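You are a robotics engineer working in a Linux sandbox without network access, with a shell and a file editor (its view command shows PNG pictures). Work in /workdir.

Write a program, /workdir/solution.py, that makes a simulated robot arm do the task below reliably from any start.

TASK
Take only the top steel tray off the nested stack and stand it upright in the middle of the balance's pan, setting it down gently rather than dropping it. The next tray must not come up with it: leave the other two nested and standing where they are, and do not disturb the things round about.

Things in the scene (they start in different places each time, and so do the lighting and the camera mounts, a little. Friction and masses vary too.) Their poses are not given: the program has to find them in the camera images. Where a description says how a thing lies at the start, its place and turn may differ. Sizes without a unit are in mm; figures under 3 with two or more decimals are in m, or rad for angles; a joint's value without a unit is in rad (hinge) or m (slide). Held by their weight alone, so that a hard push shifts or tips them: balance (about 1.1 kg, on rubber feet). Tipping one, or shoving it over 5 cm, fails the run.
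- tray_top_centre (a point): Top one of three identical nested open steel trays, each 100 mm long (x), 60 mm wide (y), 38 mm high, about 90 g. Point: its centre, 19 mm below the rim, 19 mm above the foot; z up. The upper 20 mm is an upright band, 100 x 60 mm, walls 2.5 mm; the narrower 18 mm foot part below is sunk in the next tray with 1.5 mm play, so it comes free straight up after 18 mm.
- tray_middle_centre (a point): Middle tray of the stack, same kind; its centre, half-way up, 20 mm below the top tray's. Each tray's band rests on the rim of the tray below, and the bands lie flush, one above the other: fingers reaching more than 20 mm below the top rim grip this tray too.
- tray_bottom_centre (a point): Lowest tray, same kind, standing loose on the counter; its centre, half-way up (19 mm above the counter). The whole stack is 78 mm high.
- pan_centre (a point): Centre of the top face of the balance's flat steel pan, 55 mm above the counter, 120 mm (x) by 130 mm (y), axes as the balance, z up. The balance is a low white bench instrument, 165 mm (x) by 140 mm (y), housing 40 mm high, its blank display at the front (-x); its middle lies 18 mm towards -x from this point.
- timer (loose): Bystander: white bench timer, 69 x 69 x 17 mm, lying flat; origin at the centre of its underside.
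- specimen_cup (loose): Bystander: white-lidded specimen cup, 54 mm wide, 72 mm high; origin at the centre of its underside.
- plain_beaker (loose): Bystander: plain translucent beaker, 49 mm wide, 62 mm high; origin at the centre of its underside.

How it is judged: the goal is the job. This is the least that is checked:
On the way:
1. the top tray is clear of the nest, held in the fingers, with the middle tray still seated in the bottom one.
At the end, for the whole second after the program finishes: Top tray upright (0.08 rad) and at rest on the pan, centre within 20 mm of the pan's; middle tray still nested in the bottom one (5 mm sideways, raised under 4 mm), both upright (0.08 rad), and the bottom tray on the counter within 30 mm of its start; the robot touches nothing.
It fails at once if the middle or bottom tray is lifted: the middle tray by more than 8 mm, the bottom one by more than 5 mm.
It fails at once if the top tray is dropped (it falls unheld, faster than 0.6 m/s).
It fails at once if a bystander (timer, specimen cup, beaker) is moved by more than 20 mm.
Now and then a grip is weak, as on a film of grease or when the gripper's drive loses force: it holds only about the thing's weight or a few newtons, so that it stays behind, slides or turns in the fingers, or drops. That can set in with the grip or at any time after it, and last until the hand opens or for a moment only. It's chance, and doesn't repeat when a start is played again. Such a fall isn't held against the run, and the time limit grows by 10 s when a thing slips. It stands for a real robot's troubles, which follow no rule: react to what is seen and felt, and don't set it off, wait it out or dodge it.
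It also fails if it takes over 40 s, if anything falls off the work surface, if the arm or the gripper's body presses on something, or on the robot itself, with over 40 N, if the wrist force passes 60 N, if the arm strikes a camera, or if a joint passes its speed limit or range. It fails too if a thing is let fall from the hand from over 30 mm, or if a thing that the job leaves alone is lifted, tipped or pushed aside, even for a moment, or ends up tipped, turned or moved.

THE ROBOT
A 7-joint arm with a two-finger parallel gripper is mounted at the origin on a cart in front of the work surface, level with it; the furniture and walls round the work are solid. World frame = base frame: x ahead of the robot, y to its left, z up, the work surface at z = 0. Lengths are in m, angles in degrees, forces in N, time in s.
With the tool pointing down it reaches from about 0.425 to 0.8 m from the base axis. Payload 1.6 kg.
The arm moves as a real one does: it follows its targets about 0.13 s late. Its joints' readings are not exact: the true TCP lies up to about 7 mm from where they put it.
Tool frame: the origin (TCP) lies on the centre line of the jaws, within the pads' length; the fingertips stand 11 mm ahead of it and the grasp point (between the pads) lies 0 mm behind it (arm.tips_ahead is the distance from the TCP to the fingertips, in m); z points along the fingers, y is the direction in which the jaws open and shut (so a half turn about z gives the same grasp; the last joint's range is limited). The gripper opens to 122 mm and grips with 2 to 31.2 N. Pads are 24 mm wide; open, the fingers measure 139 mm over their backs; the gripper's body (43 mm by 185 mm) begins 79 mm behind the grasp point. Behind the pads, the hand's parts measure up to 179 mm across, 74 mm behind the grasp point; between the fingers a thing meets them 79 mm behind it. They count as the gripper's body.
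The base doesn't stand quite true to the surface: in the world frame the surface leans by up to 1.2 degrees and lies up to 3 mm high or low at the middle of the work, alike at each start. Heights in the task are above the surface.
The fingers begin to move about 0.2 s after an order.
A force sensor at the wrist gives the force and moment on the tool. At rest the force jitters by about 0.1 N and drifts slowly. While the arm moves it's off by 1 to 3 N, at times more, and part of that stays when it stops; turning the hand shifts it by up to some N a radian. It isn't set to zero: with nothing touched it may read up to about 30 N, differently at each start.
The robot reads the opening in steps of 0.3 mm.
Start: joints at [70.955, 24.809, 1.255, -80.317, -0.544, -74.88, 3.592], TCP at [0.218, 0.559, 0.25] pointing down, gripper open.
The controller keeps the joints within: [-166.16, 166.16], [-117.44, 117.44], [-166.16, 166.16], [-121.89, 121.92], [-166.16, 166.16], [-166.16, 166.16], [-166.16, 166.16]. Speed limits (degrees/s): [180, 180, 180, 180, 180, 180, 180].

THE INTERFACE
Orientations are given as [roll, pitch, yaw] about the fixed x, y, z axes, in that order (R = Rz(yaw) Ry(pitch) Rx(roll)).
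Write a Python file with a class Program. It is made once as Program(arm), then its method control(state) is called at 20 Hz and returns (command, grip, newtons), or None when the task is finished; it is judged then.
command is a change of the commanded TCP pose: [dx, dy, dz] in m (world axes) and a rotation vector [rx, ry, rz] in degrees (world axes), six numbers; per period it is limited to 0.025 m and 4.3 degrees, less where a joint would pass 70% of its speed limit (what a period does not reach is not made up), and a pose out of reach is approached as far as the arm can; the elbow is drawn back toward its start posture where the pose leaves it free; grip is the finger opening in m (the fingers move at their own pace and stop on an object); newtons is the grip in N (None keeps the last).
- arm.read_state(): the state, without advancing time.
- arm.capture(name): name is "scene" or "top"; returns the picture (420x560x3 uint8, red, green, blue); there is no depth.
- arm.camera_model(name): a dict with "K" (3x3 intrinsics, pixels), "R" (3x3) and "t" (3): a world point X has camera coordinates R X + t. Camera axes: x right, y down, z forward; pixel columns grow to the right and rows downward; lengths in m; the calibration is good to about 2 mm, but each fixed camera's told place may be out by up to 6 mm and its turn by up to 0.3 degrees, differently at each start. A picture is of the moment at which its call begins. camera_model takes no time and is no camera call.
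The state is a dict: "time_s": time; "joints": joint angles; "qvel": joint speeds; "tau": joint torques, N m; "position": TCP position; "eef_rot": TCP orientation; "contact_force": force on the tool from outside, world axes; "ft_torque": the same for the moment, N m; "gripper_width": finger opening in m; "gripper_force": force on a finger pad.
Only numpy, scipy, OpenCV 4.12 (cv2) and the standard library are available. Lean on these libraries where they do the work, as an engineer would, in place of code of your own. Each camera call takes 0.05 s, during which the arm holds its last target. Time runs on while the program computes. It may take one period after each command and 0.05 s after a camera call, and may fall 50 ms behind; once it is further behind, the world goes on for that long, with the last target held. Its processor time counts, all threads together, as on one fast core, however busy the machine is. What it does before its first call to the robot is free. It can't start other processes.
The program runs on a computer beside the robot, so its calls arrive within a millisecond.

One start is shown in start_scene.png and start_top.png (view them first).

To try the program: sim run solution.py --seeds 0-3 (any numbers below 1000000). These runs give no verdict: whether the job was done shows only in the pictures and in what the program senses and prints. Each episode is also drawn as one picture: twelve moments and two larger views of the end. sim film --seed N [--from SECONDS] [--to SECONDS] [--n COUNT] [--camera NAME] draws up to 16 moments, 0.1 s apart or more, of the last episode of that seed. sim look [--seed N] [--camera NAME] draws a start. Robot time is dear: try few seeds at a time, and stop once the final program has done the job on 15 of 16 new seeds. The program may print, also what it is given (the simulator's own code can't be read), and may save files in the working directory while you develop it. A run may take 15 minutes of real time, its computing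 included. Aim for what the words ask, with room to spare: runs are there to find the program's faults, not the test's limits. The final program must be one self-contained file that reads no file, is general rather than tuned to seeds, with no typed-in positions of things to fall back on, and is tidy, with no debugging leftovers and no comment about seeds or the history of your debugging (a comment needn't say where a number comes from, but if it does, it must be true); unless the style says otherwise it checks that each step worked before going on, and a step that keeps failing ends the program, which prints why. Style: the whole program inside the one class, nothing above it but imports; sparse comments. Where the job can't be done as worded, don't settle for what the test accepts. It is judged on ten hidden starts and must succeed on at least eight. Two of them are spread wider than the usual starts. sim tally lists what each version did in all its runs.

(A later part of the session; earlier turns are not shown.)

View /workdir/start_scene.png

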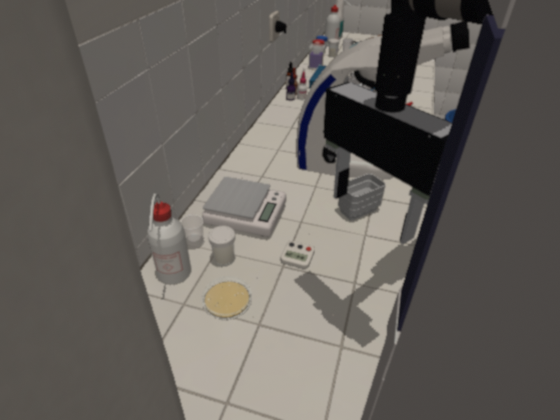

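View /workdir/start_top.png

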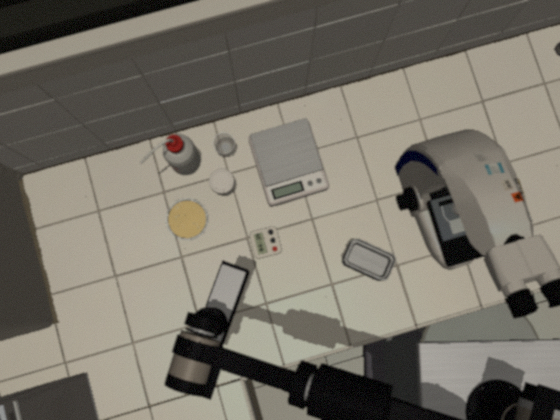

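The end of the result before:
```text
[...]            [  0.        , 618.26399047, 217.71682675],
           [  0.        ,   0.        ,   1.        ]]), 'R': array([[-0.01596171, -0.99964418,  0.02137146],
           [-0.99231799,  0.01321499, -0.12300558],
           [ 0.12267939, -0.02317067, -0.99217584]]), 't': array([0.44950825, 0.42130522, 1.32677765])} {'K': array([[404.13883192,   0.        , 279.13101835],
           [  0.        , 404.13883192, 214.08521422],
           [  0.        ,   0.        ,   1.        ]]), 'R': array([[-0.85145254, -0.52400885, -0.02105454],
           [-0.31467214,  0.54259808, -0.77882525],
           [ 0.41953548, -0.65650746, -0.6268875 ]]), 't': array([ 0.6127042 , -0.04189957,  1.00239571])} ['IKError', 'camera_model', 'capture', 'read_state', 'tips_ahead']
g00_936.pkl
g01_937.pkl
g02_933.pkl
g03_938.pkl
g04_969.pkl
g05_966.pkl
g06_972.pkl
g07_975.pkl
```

```bash
cd /workdir; cat > v.py <<'E'
import pickle,glob,cv2,numpy as np
D=[pickle.load(open(f,'rb')) for f in sorted(glob.glob('data/g*.pkl'))]
for n in ('top','scene'):
    ims=[d[n][0][:,:,::-1] for d in D]
    ims+= [ims[0]*0]*(9-len(ims))
    cv2.imwrite(f'm_{n}.png',np.vstack([np.hstack(ims[i:i+3]) for i in (0,3,6)]))
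d=D[0];print(d['tips'],np.std(d['top'][0].astype(float)-d['top'][1])/1.414)
for n in ('top','scene'):
  for d in D:
    m=d[n+'_m'];print(n,-m['R'].T@m['t'])
E
python3 v.py
```

View /workdir/m_top.png

View /workdir/m_scene.png

```text
0.011 2.4273756721651725
top [0.26112043 0.46558429 1.36184123]
top [0.26238693 0.45753728 1.3856097 ]
top [0.26129573 0.47625662 1.3663704 ]
top [0.24708283 0.45794314 1.39053017]
top [0.23744487 0.46386829 1.38818733]
top [0.26334701 0.46380476 1.35845548]
top [0.24521522 0.44514098 1.38909324]
top [0.2624754  0.47452308 1.35861297]
scene [0.11800138 1.01356985 0.61474337]
scene [0.10660955 1.00652022 0.62477999]
scene [0.10186032 0.99519633 0.61182601]
scene [0.09710323 0.99486166 0.62036622]
scene [0.10874844 1.0228506  0.61327919]
scene [0.11297375 1.01728318 0.63636071]
scene [0.11931233 1.0229657  0.63747716]
scene [0.08796336 1.00187732 0.60865711]
```

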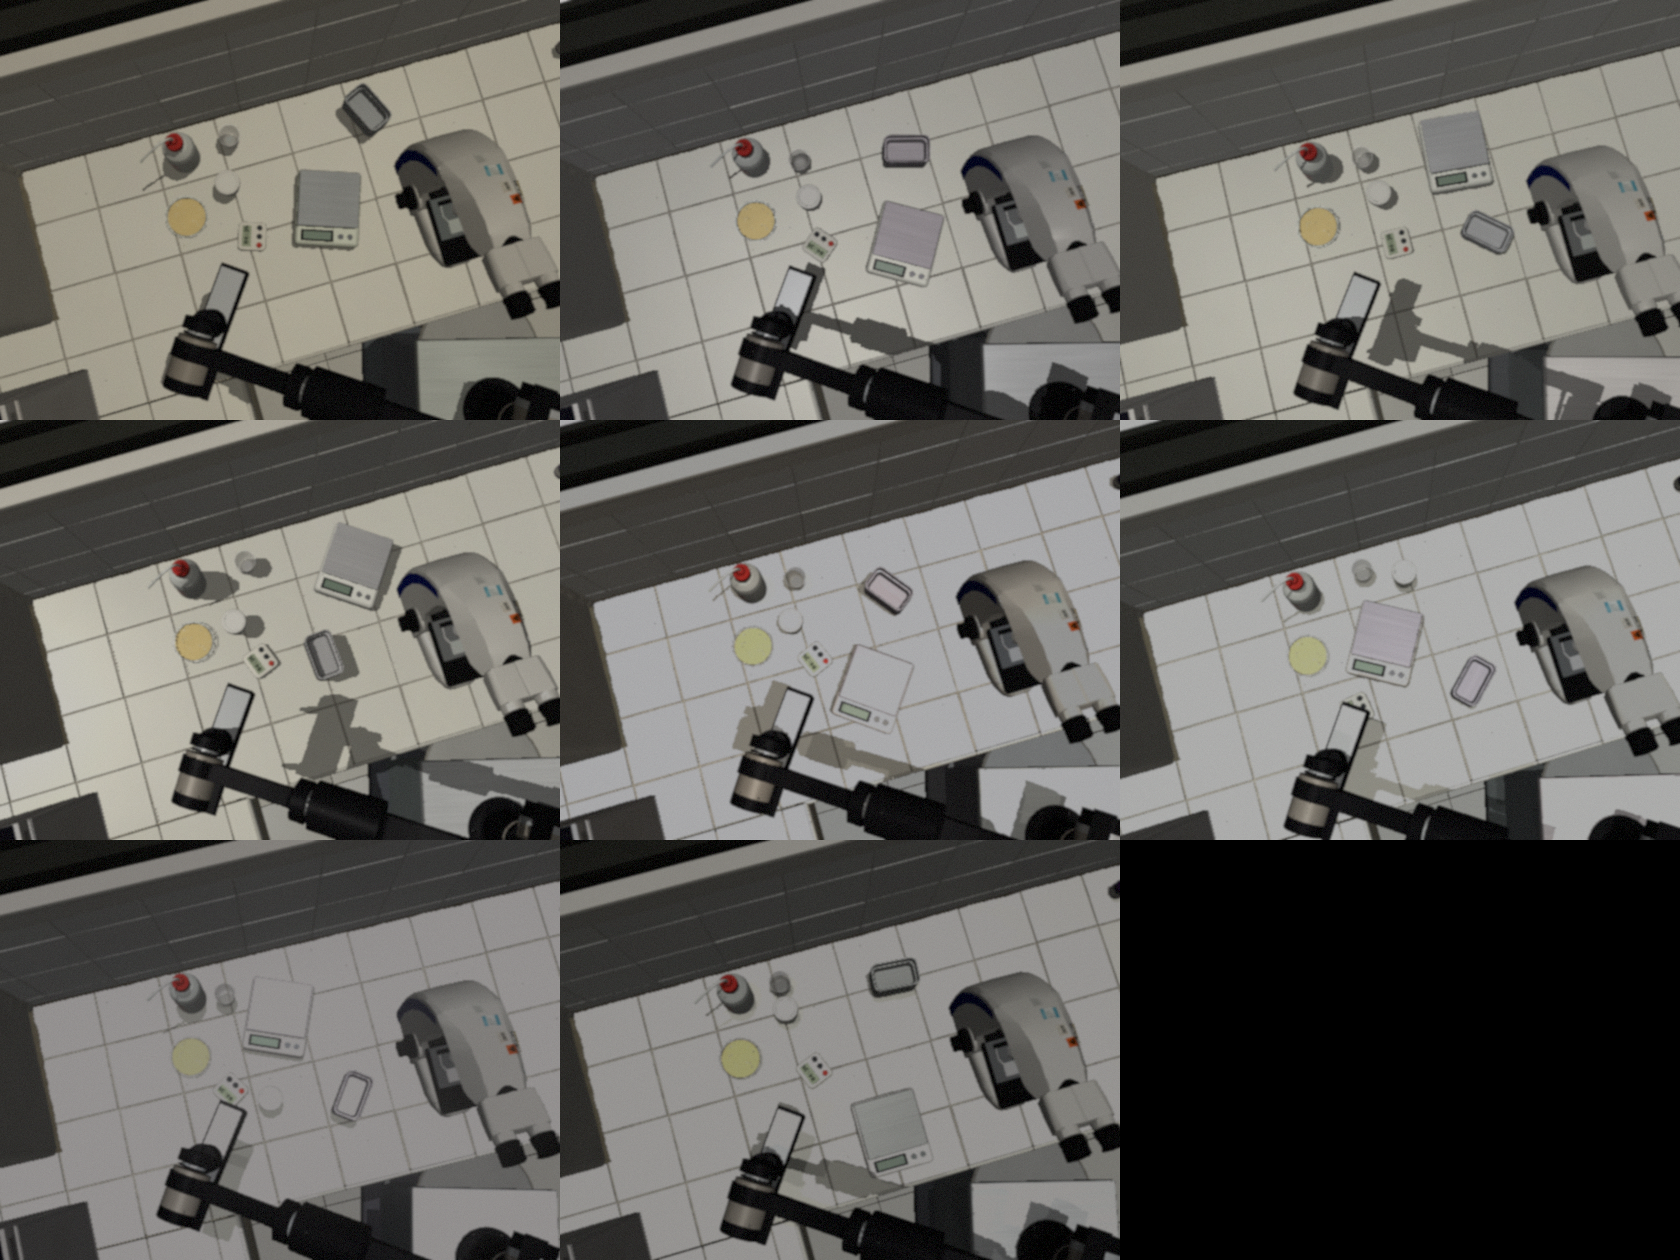

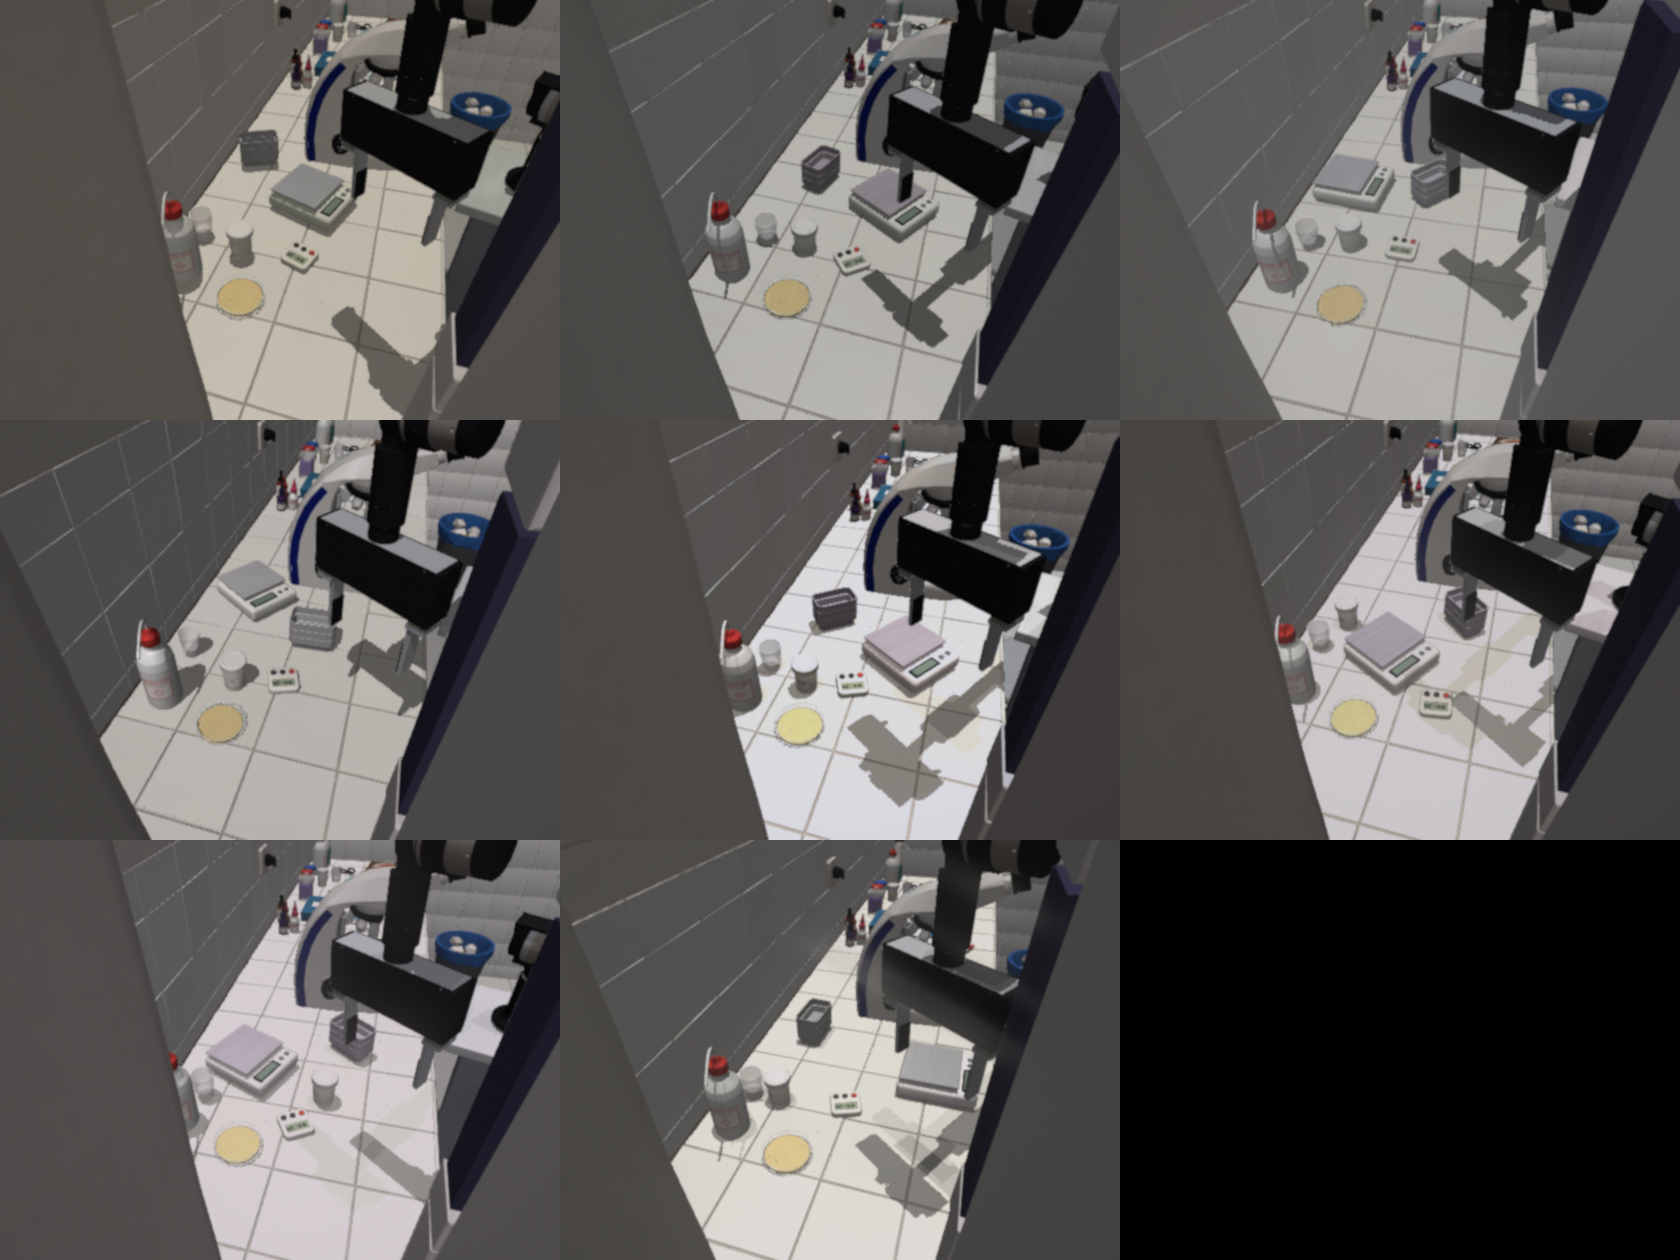

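```bash
cd /workdir; cat > v2.py <<'E'
import pickle,glob,cv2,numpy as np
D=[pickle.load(open(f,'rb')) for f in sorted(glob.glob('data/g*.pkl'))]
def rect(im,m,z,c,half,res):
    n=int(2*half/res)
    A=np.array([[0,-res,c[0]+half],[-res,0,c[1]+half],[0,0,z],[0,0,1]])
    H=m['K']@np.c_[m['R'],m['t']]@A
    return cv2.warpPerspective(im,H,(n,n),flags=cv2.INTER_CUBIC|cv2.WARP_INVERSE_MAP)
def bp(m,u,v,z):
    C=-m['R'].T@m['t'];d=m['R'].T@np.linalg.inv(m['K'])@[u,v,1];return C+d*(z-C[2])/d[2]
T=[(366,110),(346,150),(367,232),(324,235),(328,170),(353,261),(352,256),(334,136)]
B=[(327,208),(345,243),(335,152),(355,146),(313,268),(266,223),(278,178),(332,292)]
if __name__=='__main__':
  for nm,L,z,h in (('t',T,.078,.08),('b',B,.055,.13)):
    ims=[]
    for d,p in zip(D,L):
        c=bp(d['top_m'],*p,z);print(nm,c.round(3),np.hypot(*c[:2]).round(3))
        ims.append(np.vstack([rect(np.mean(d[n],0).astype(np.float32),d[n+'_m'],z,c,h,h/200) for n in ('top','scene')]))
    cv2.imwrite(f'z_{nm}.png',np.clip(np.vstack([np.hstack(ims[:4]),np.hstack(ims[4:])])[:,:,::-1]*1.15,0,255))
  d=D[0];im=rect(d['top'][0],d['top_m'],0,(.5,.35),.5,.001)
  for k in range(0,1000,100):
    cv2.line(im,(k,0),(k,999),(255,0,0));cv2.line(im,(0,k),(999,k),(255,0,0));cv2.putText(im,'y%.2f'%(.85-k/1000),(k,15),0,.5,(255,255,0));cv2.putText(im,'x%.2f'%(1-k/1000),(0,k),0,.5,(255,255,0))
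  cv2.imwrite('map.png',im[:,:,::-1])
E
python3 v2.py
```

View /workdir/z_t.png

View /workdir/z_b.png

View /workdir/map.png

```text
t [0.638 0.272 0.078] 0.694
t [0.57  0.32  0.078] 0.653
t [0.414 0.295 0.078] 0.508
t [0.388 0.372 0.078] 0.537
t [0.535 0.356 0.078] 0.643
t [0.351 0.307 0.078] 0.467
t [0.343 0.3   0.078] 0.456
t [0.594 0.325 0.078] 0.677
b [0.432 0.36  0.055] 0.562
b [0.371 0.325 0.055] 0.493
b [0.591 0.358 0.055] 0.691
b [0.586 0.294 0.055] 0.656
b [0.326 0.393 0.055] 0.51
b [0.44  0.485 0.055] 0.655
b [0.512 0.461 0.055] 0.689
b [0.265 0.335 0.055] 0.428
[ WARN:0@0.552] global loadsave.cpp:1063 imwrite_ Unsupported depth image for selected encoder is fallbacked to CV_8U.
```

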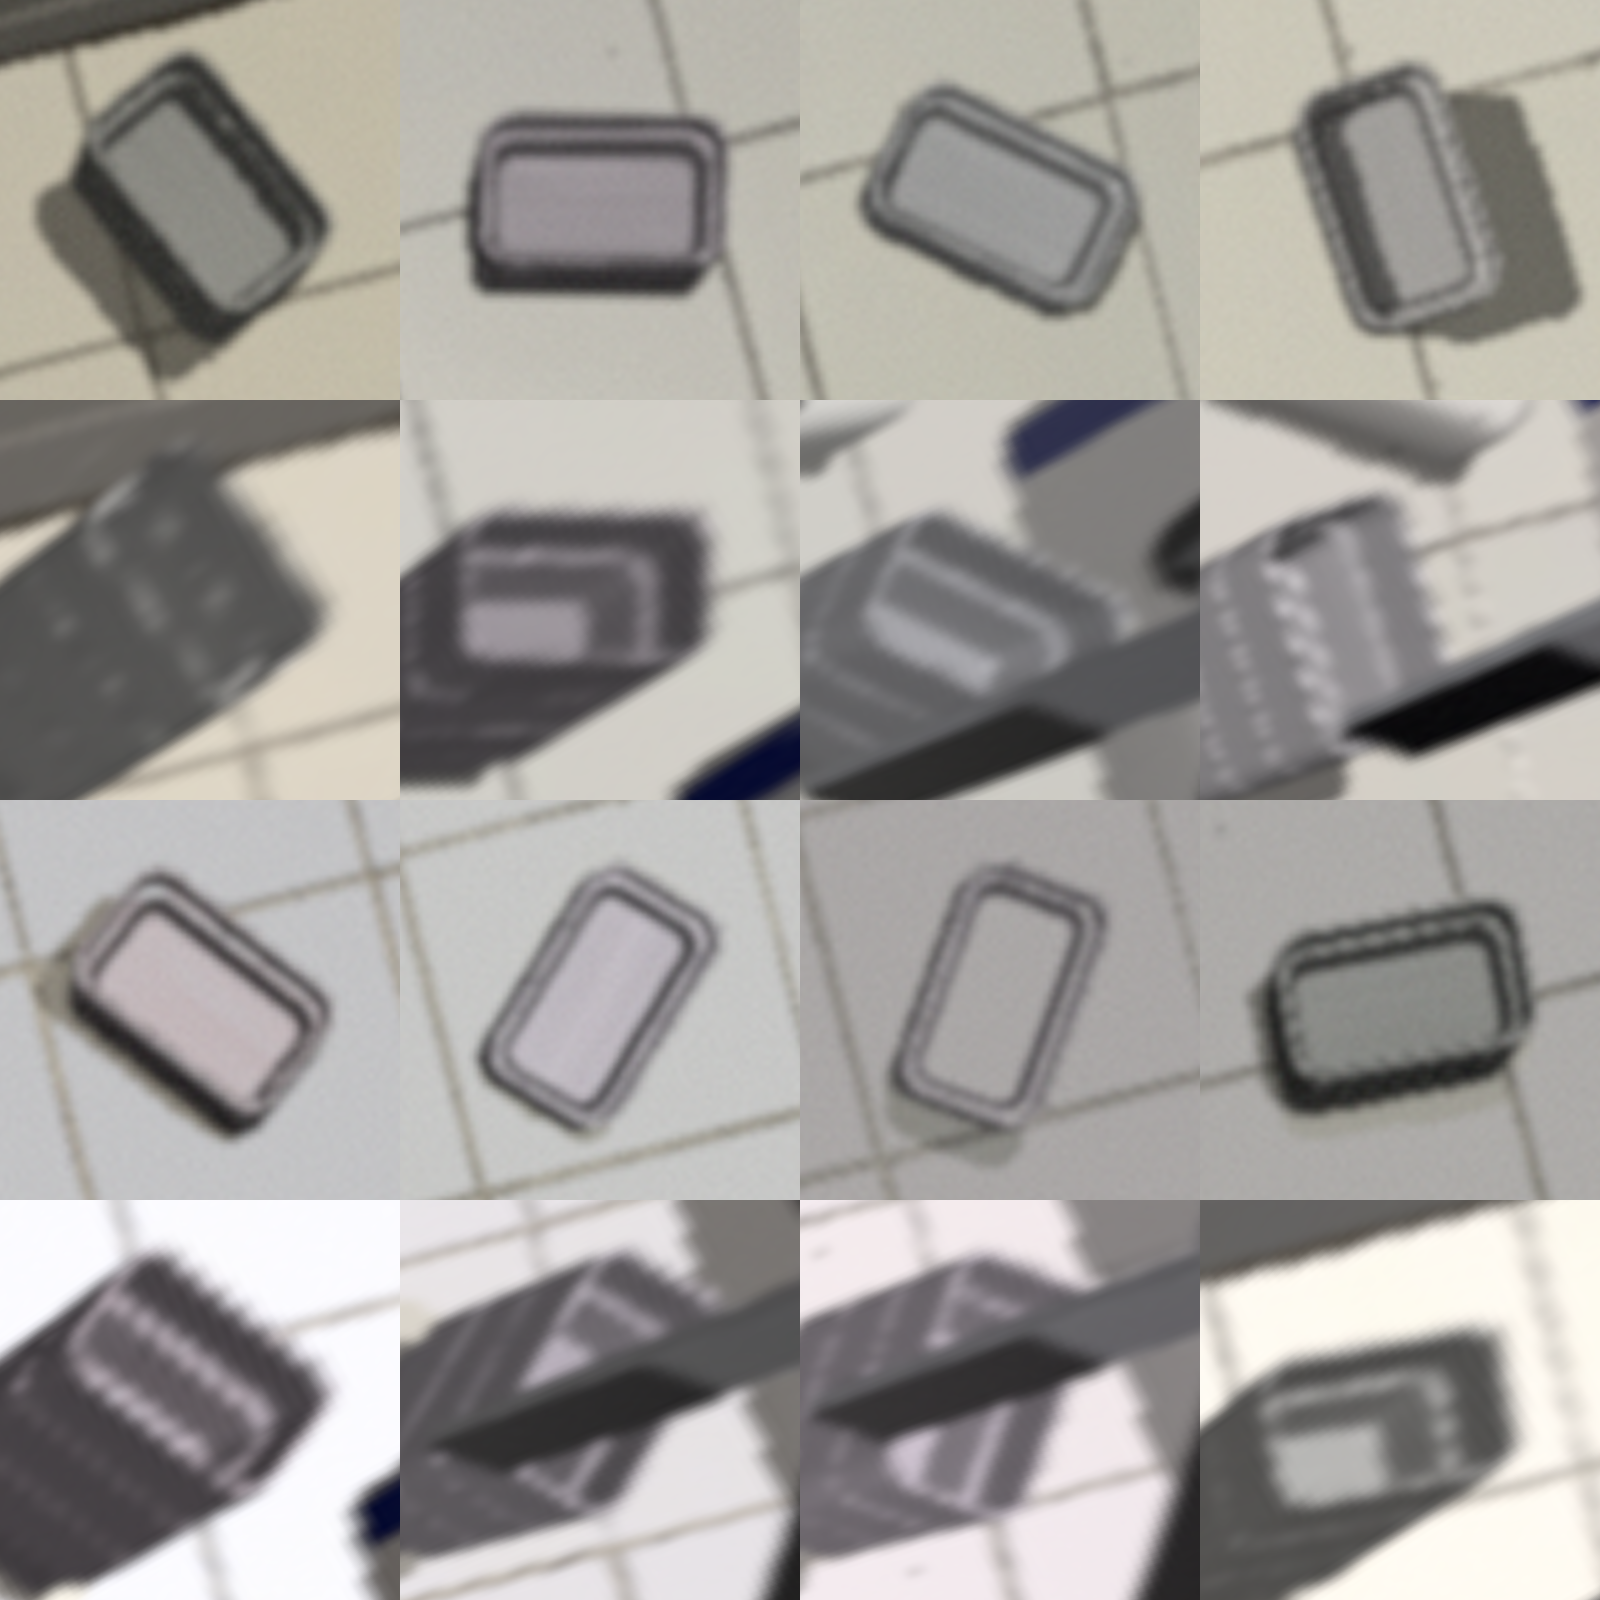

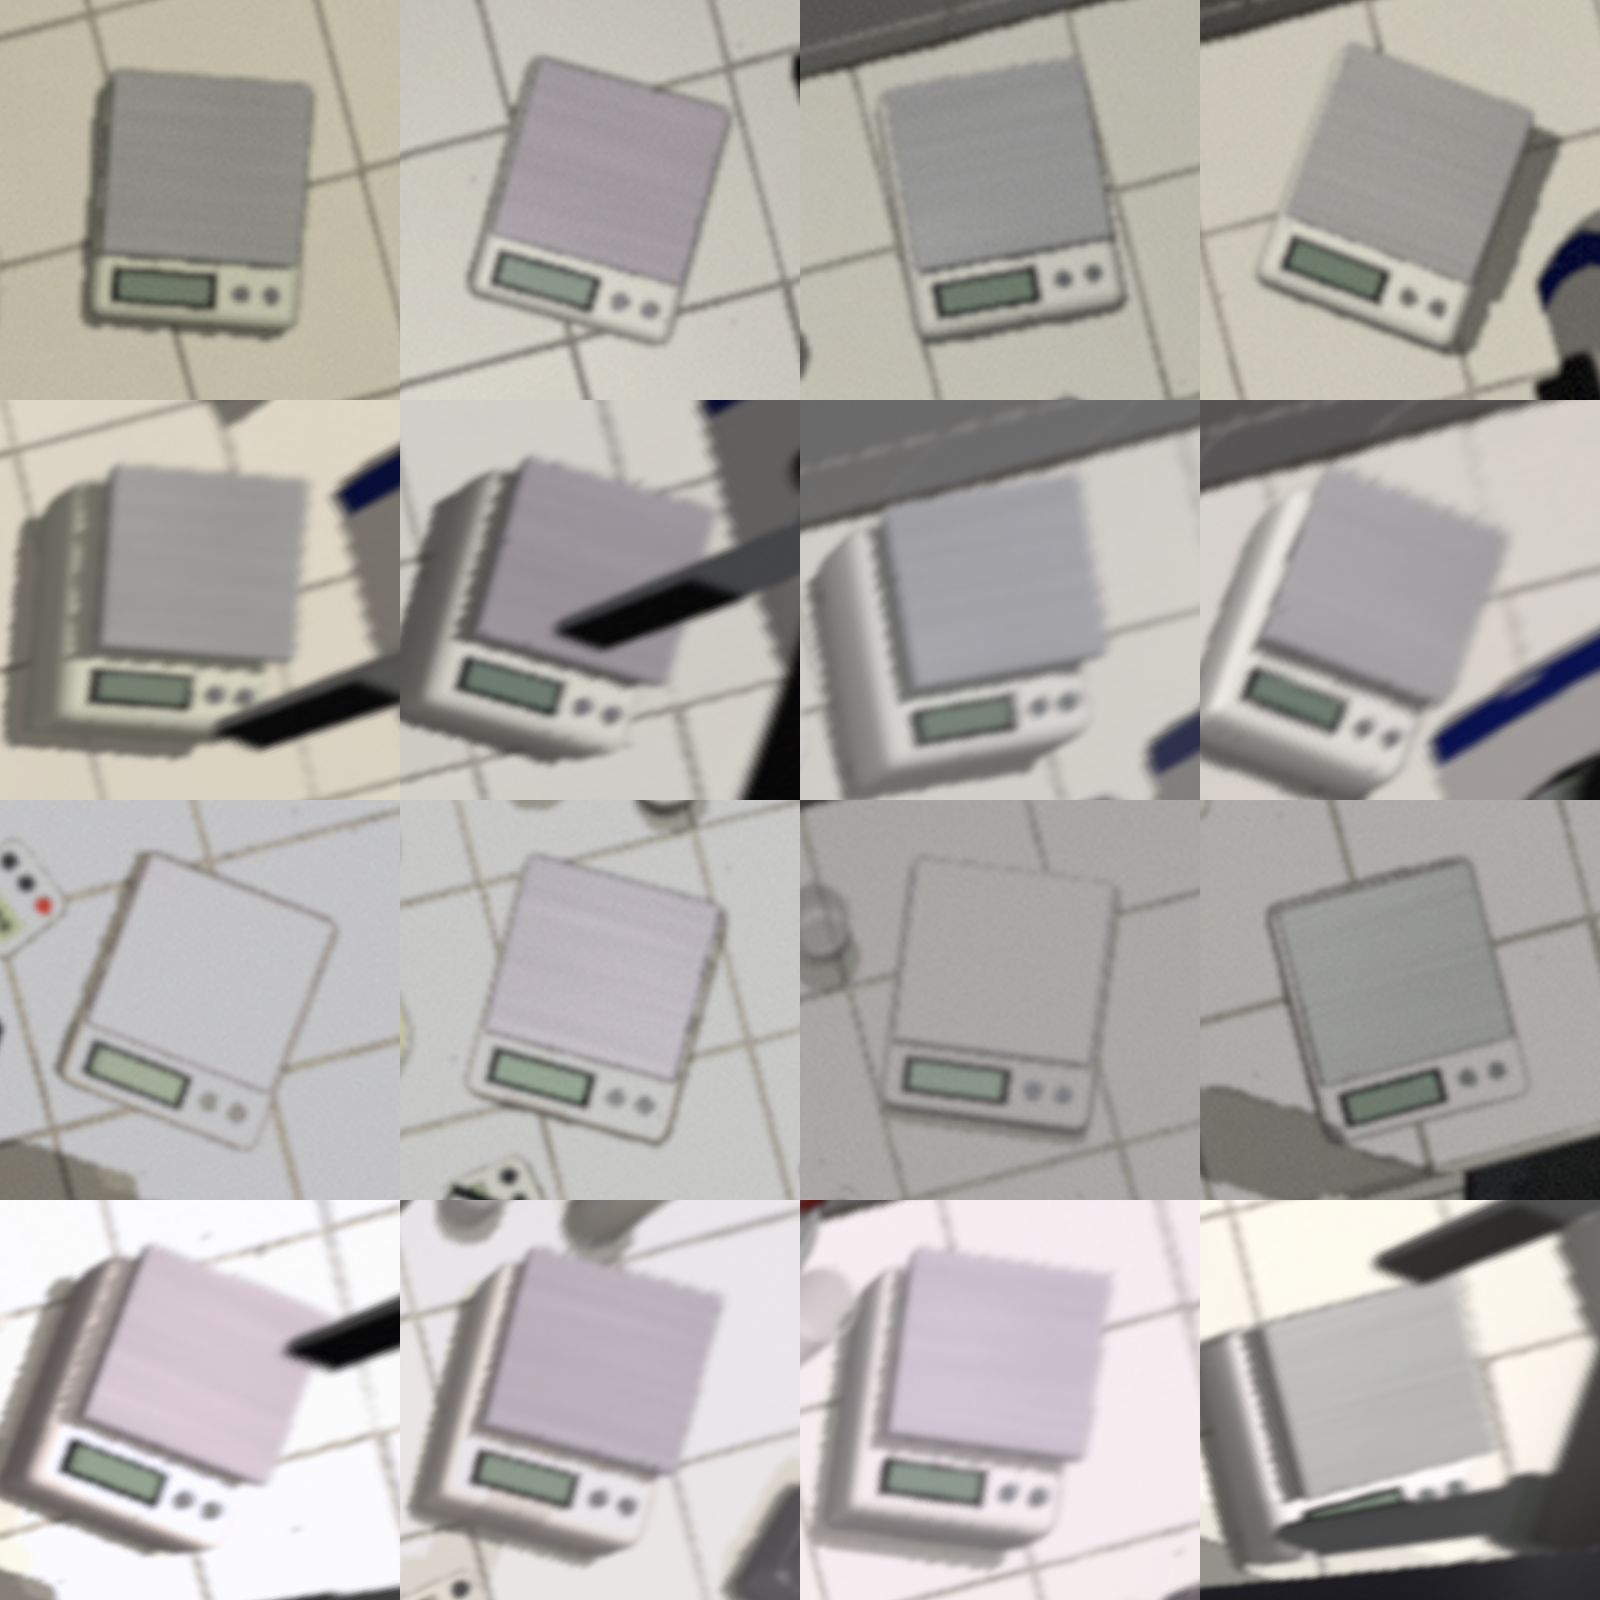

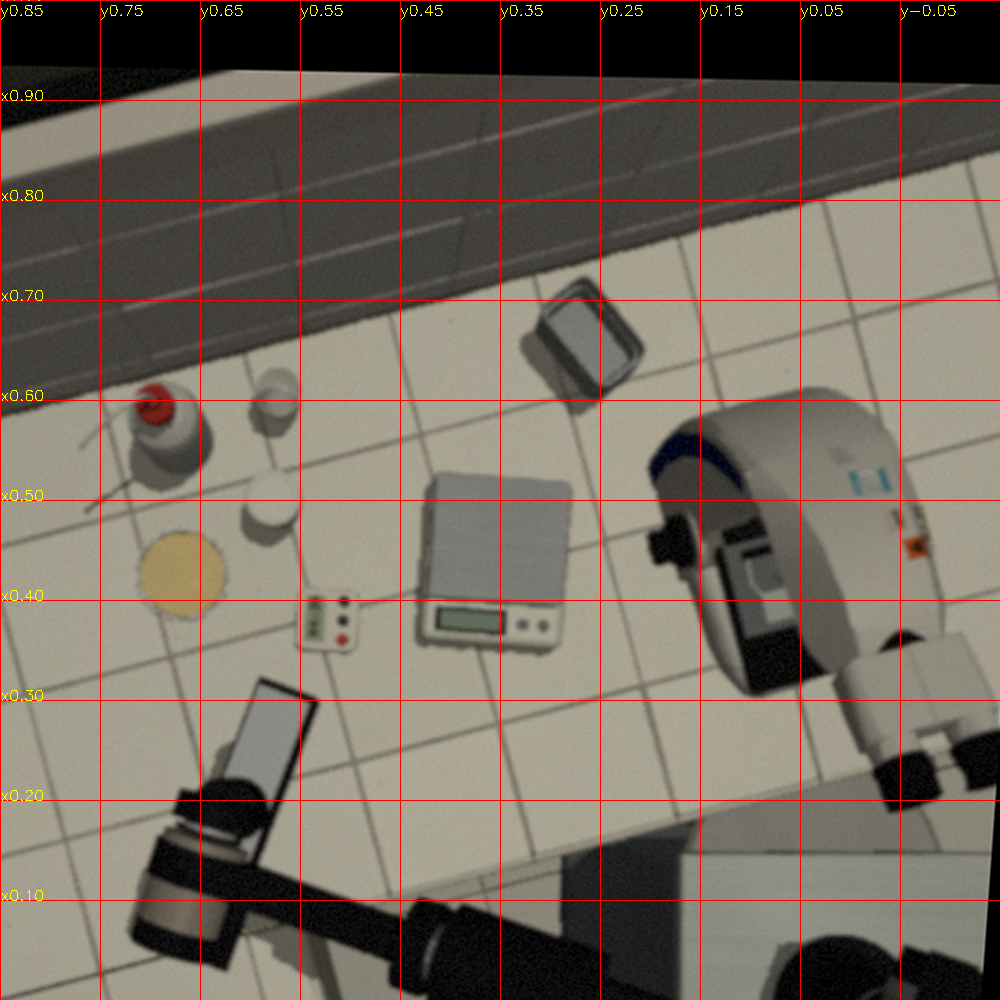

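```bash
cd /workdir; mkdir -p looks; time for s in $(seq 100 147); do f=$(sim look --seed $s --camera top | awk '{print $2}'); mv $f looks/t$s.png; done; python3 -c "
import cv2,glob,numpy as np
I=[cv2.imread(f)[40:360,170:470] for f in sorted(glob.glob('looks/t*.png'))];print(cv2.imread('looks/t100.png').shape)
for k in (0,1): cv2.imwrite(f'm{k}.png',np.vstack([np.hstack(I[k*24+i:k*24+i+6]) for i in range(0,24,6)]))"
```

View /workdir/m0.png

View /workdir/m1.png

```text
(420, 560, 3)

real	5m7.712s
user	0m3.333s
sys	0m1.387s
```

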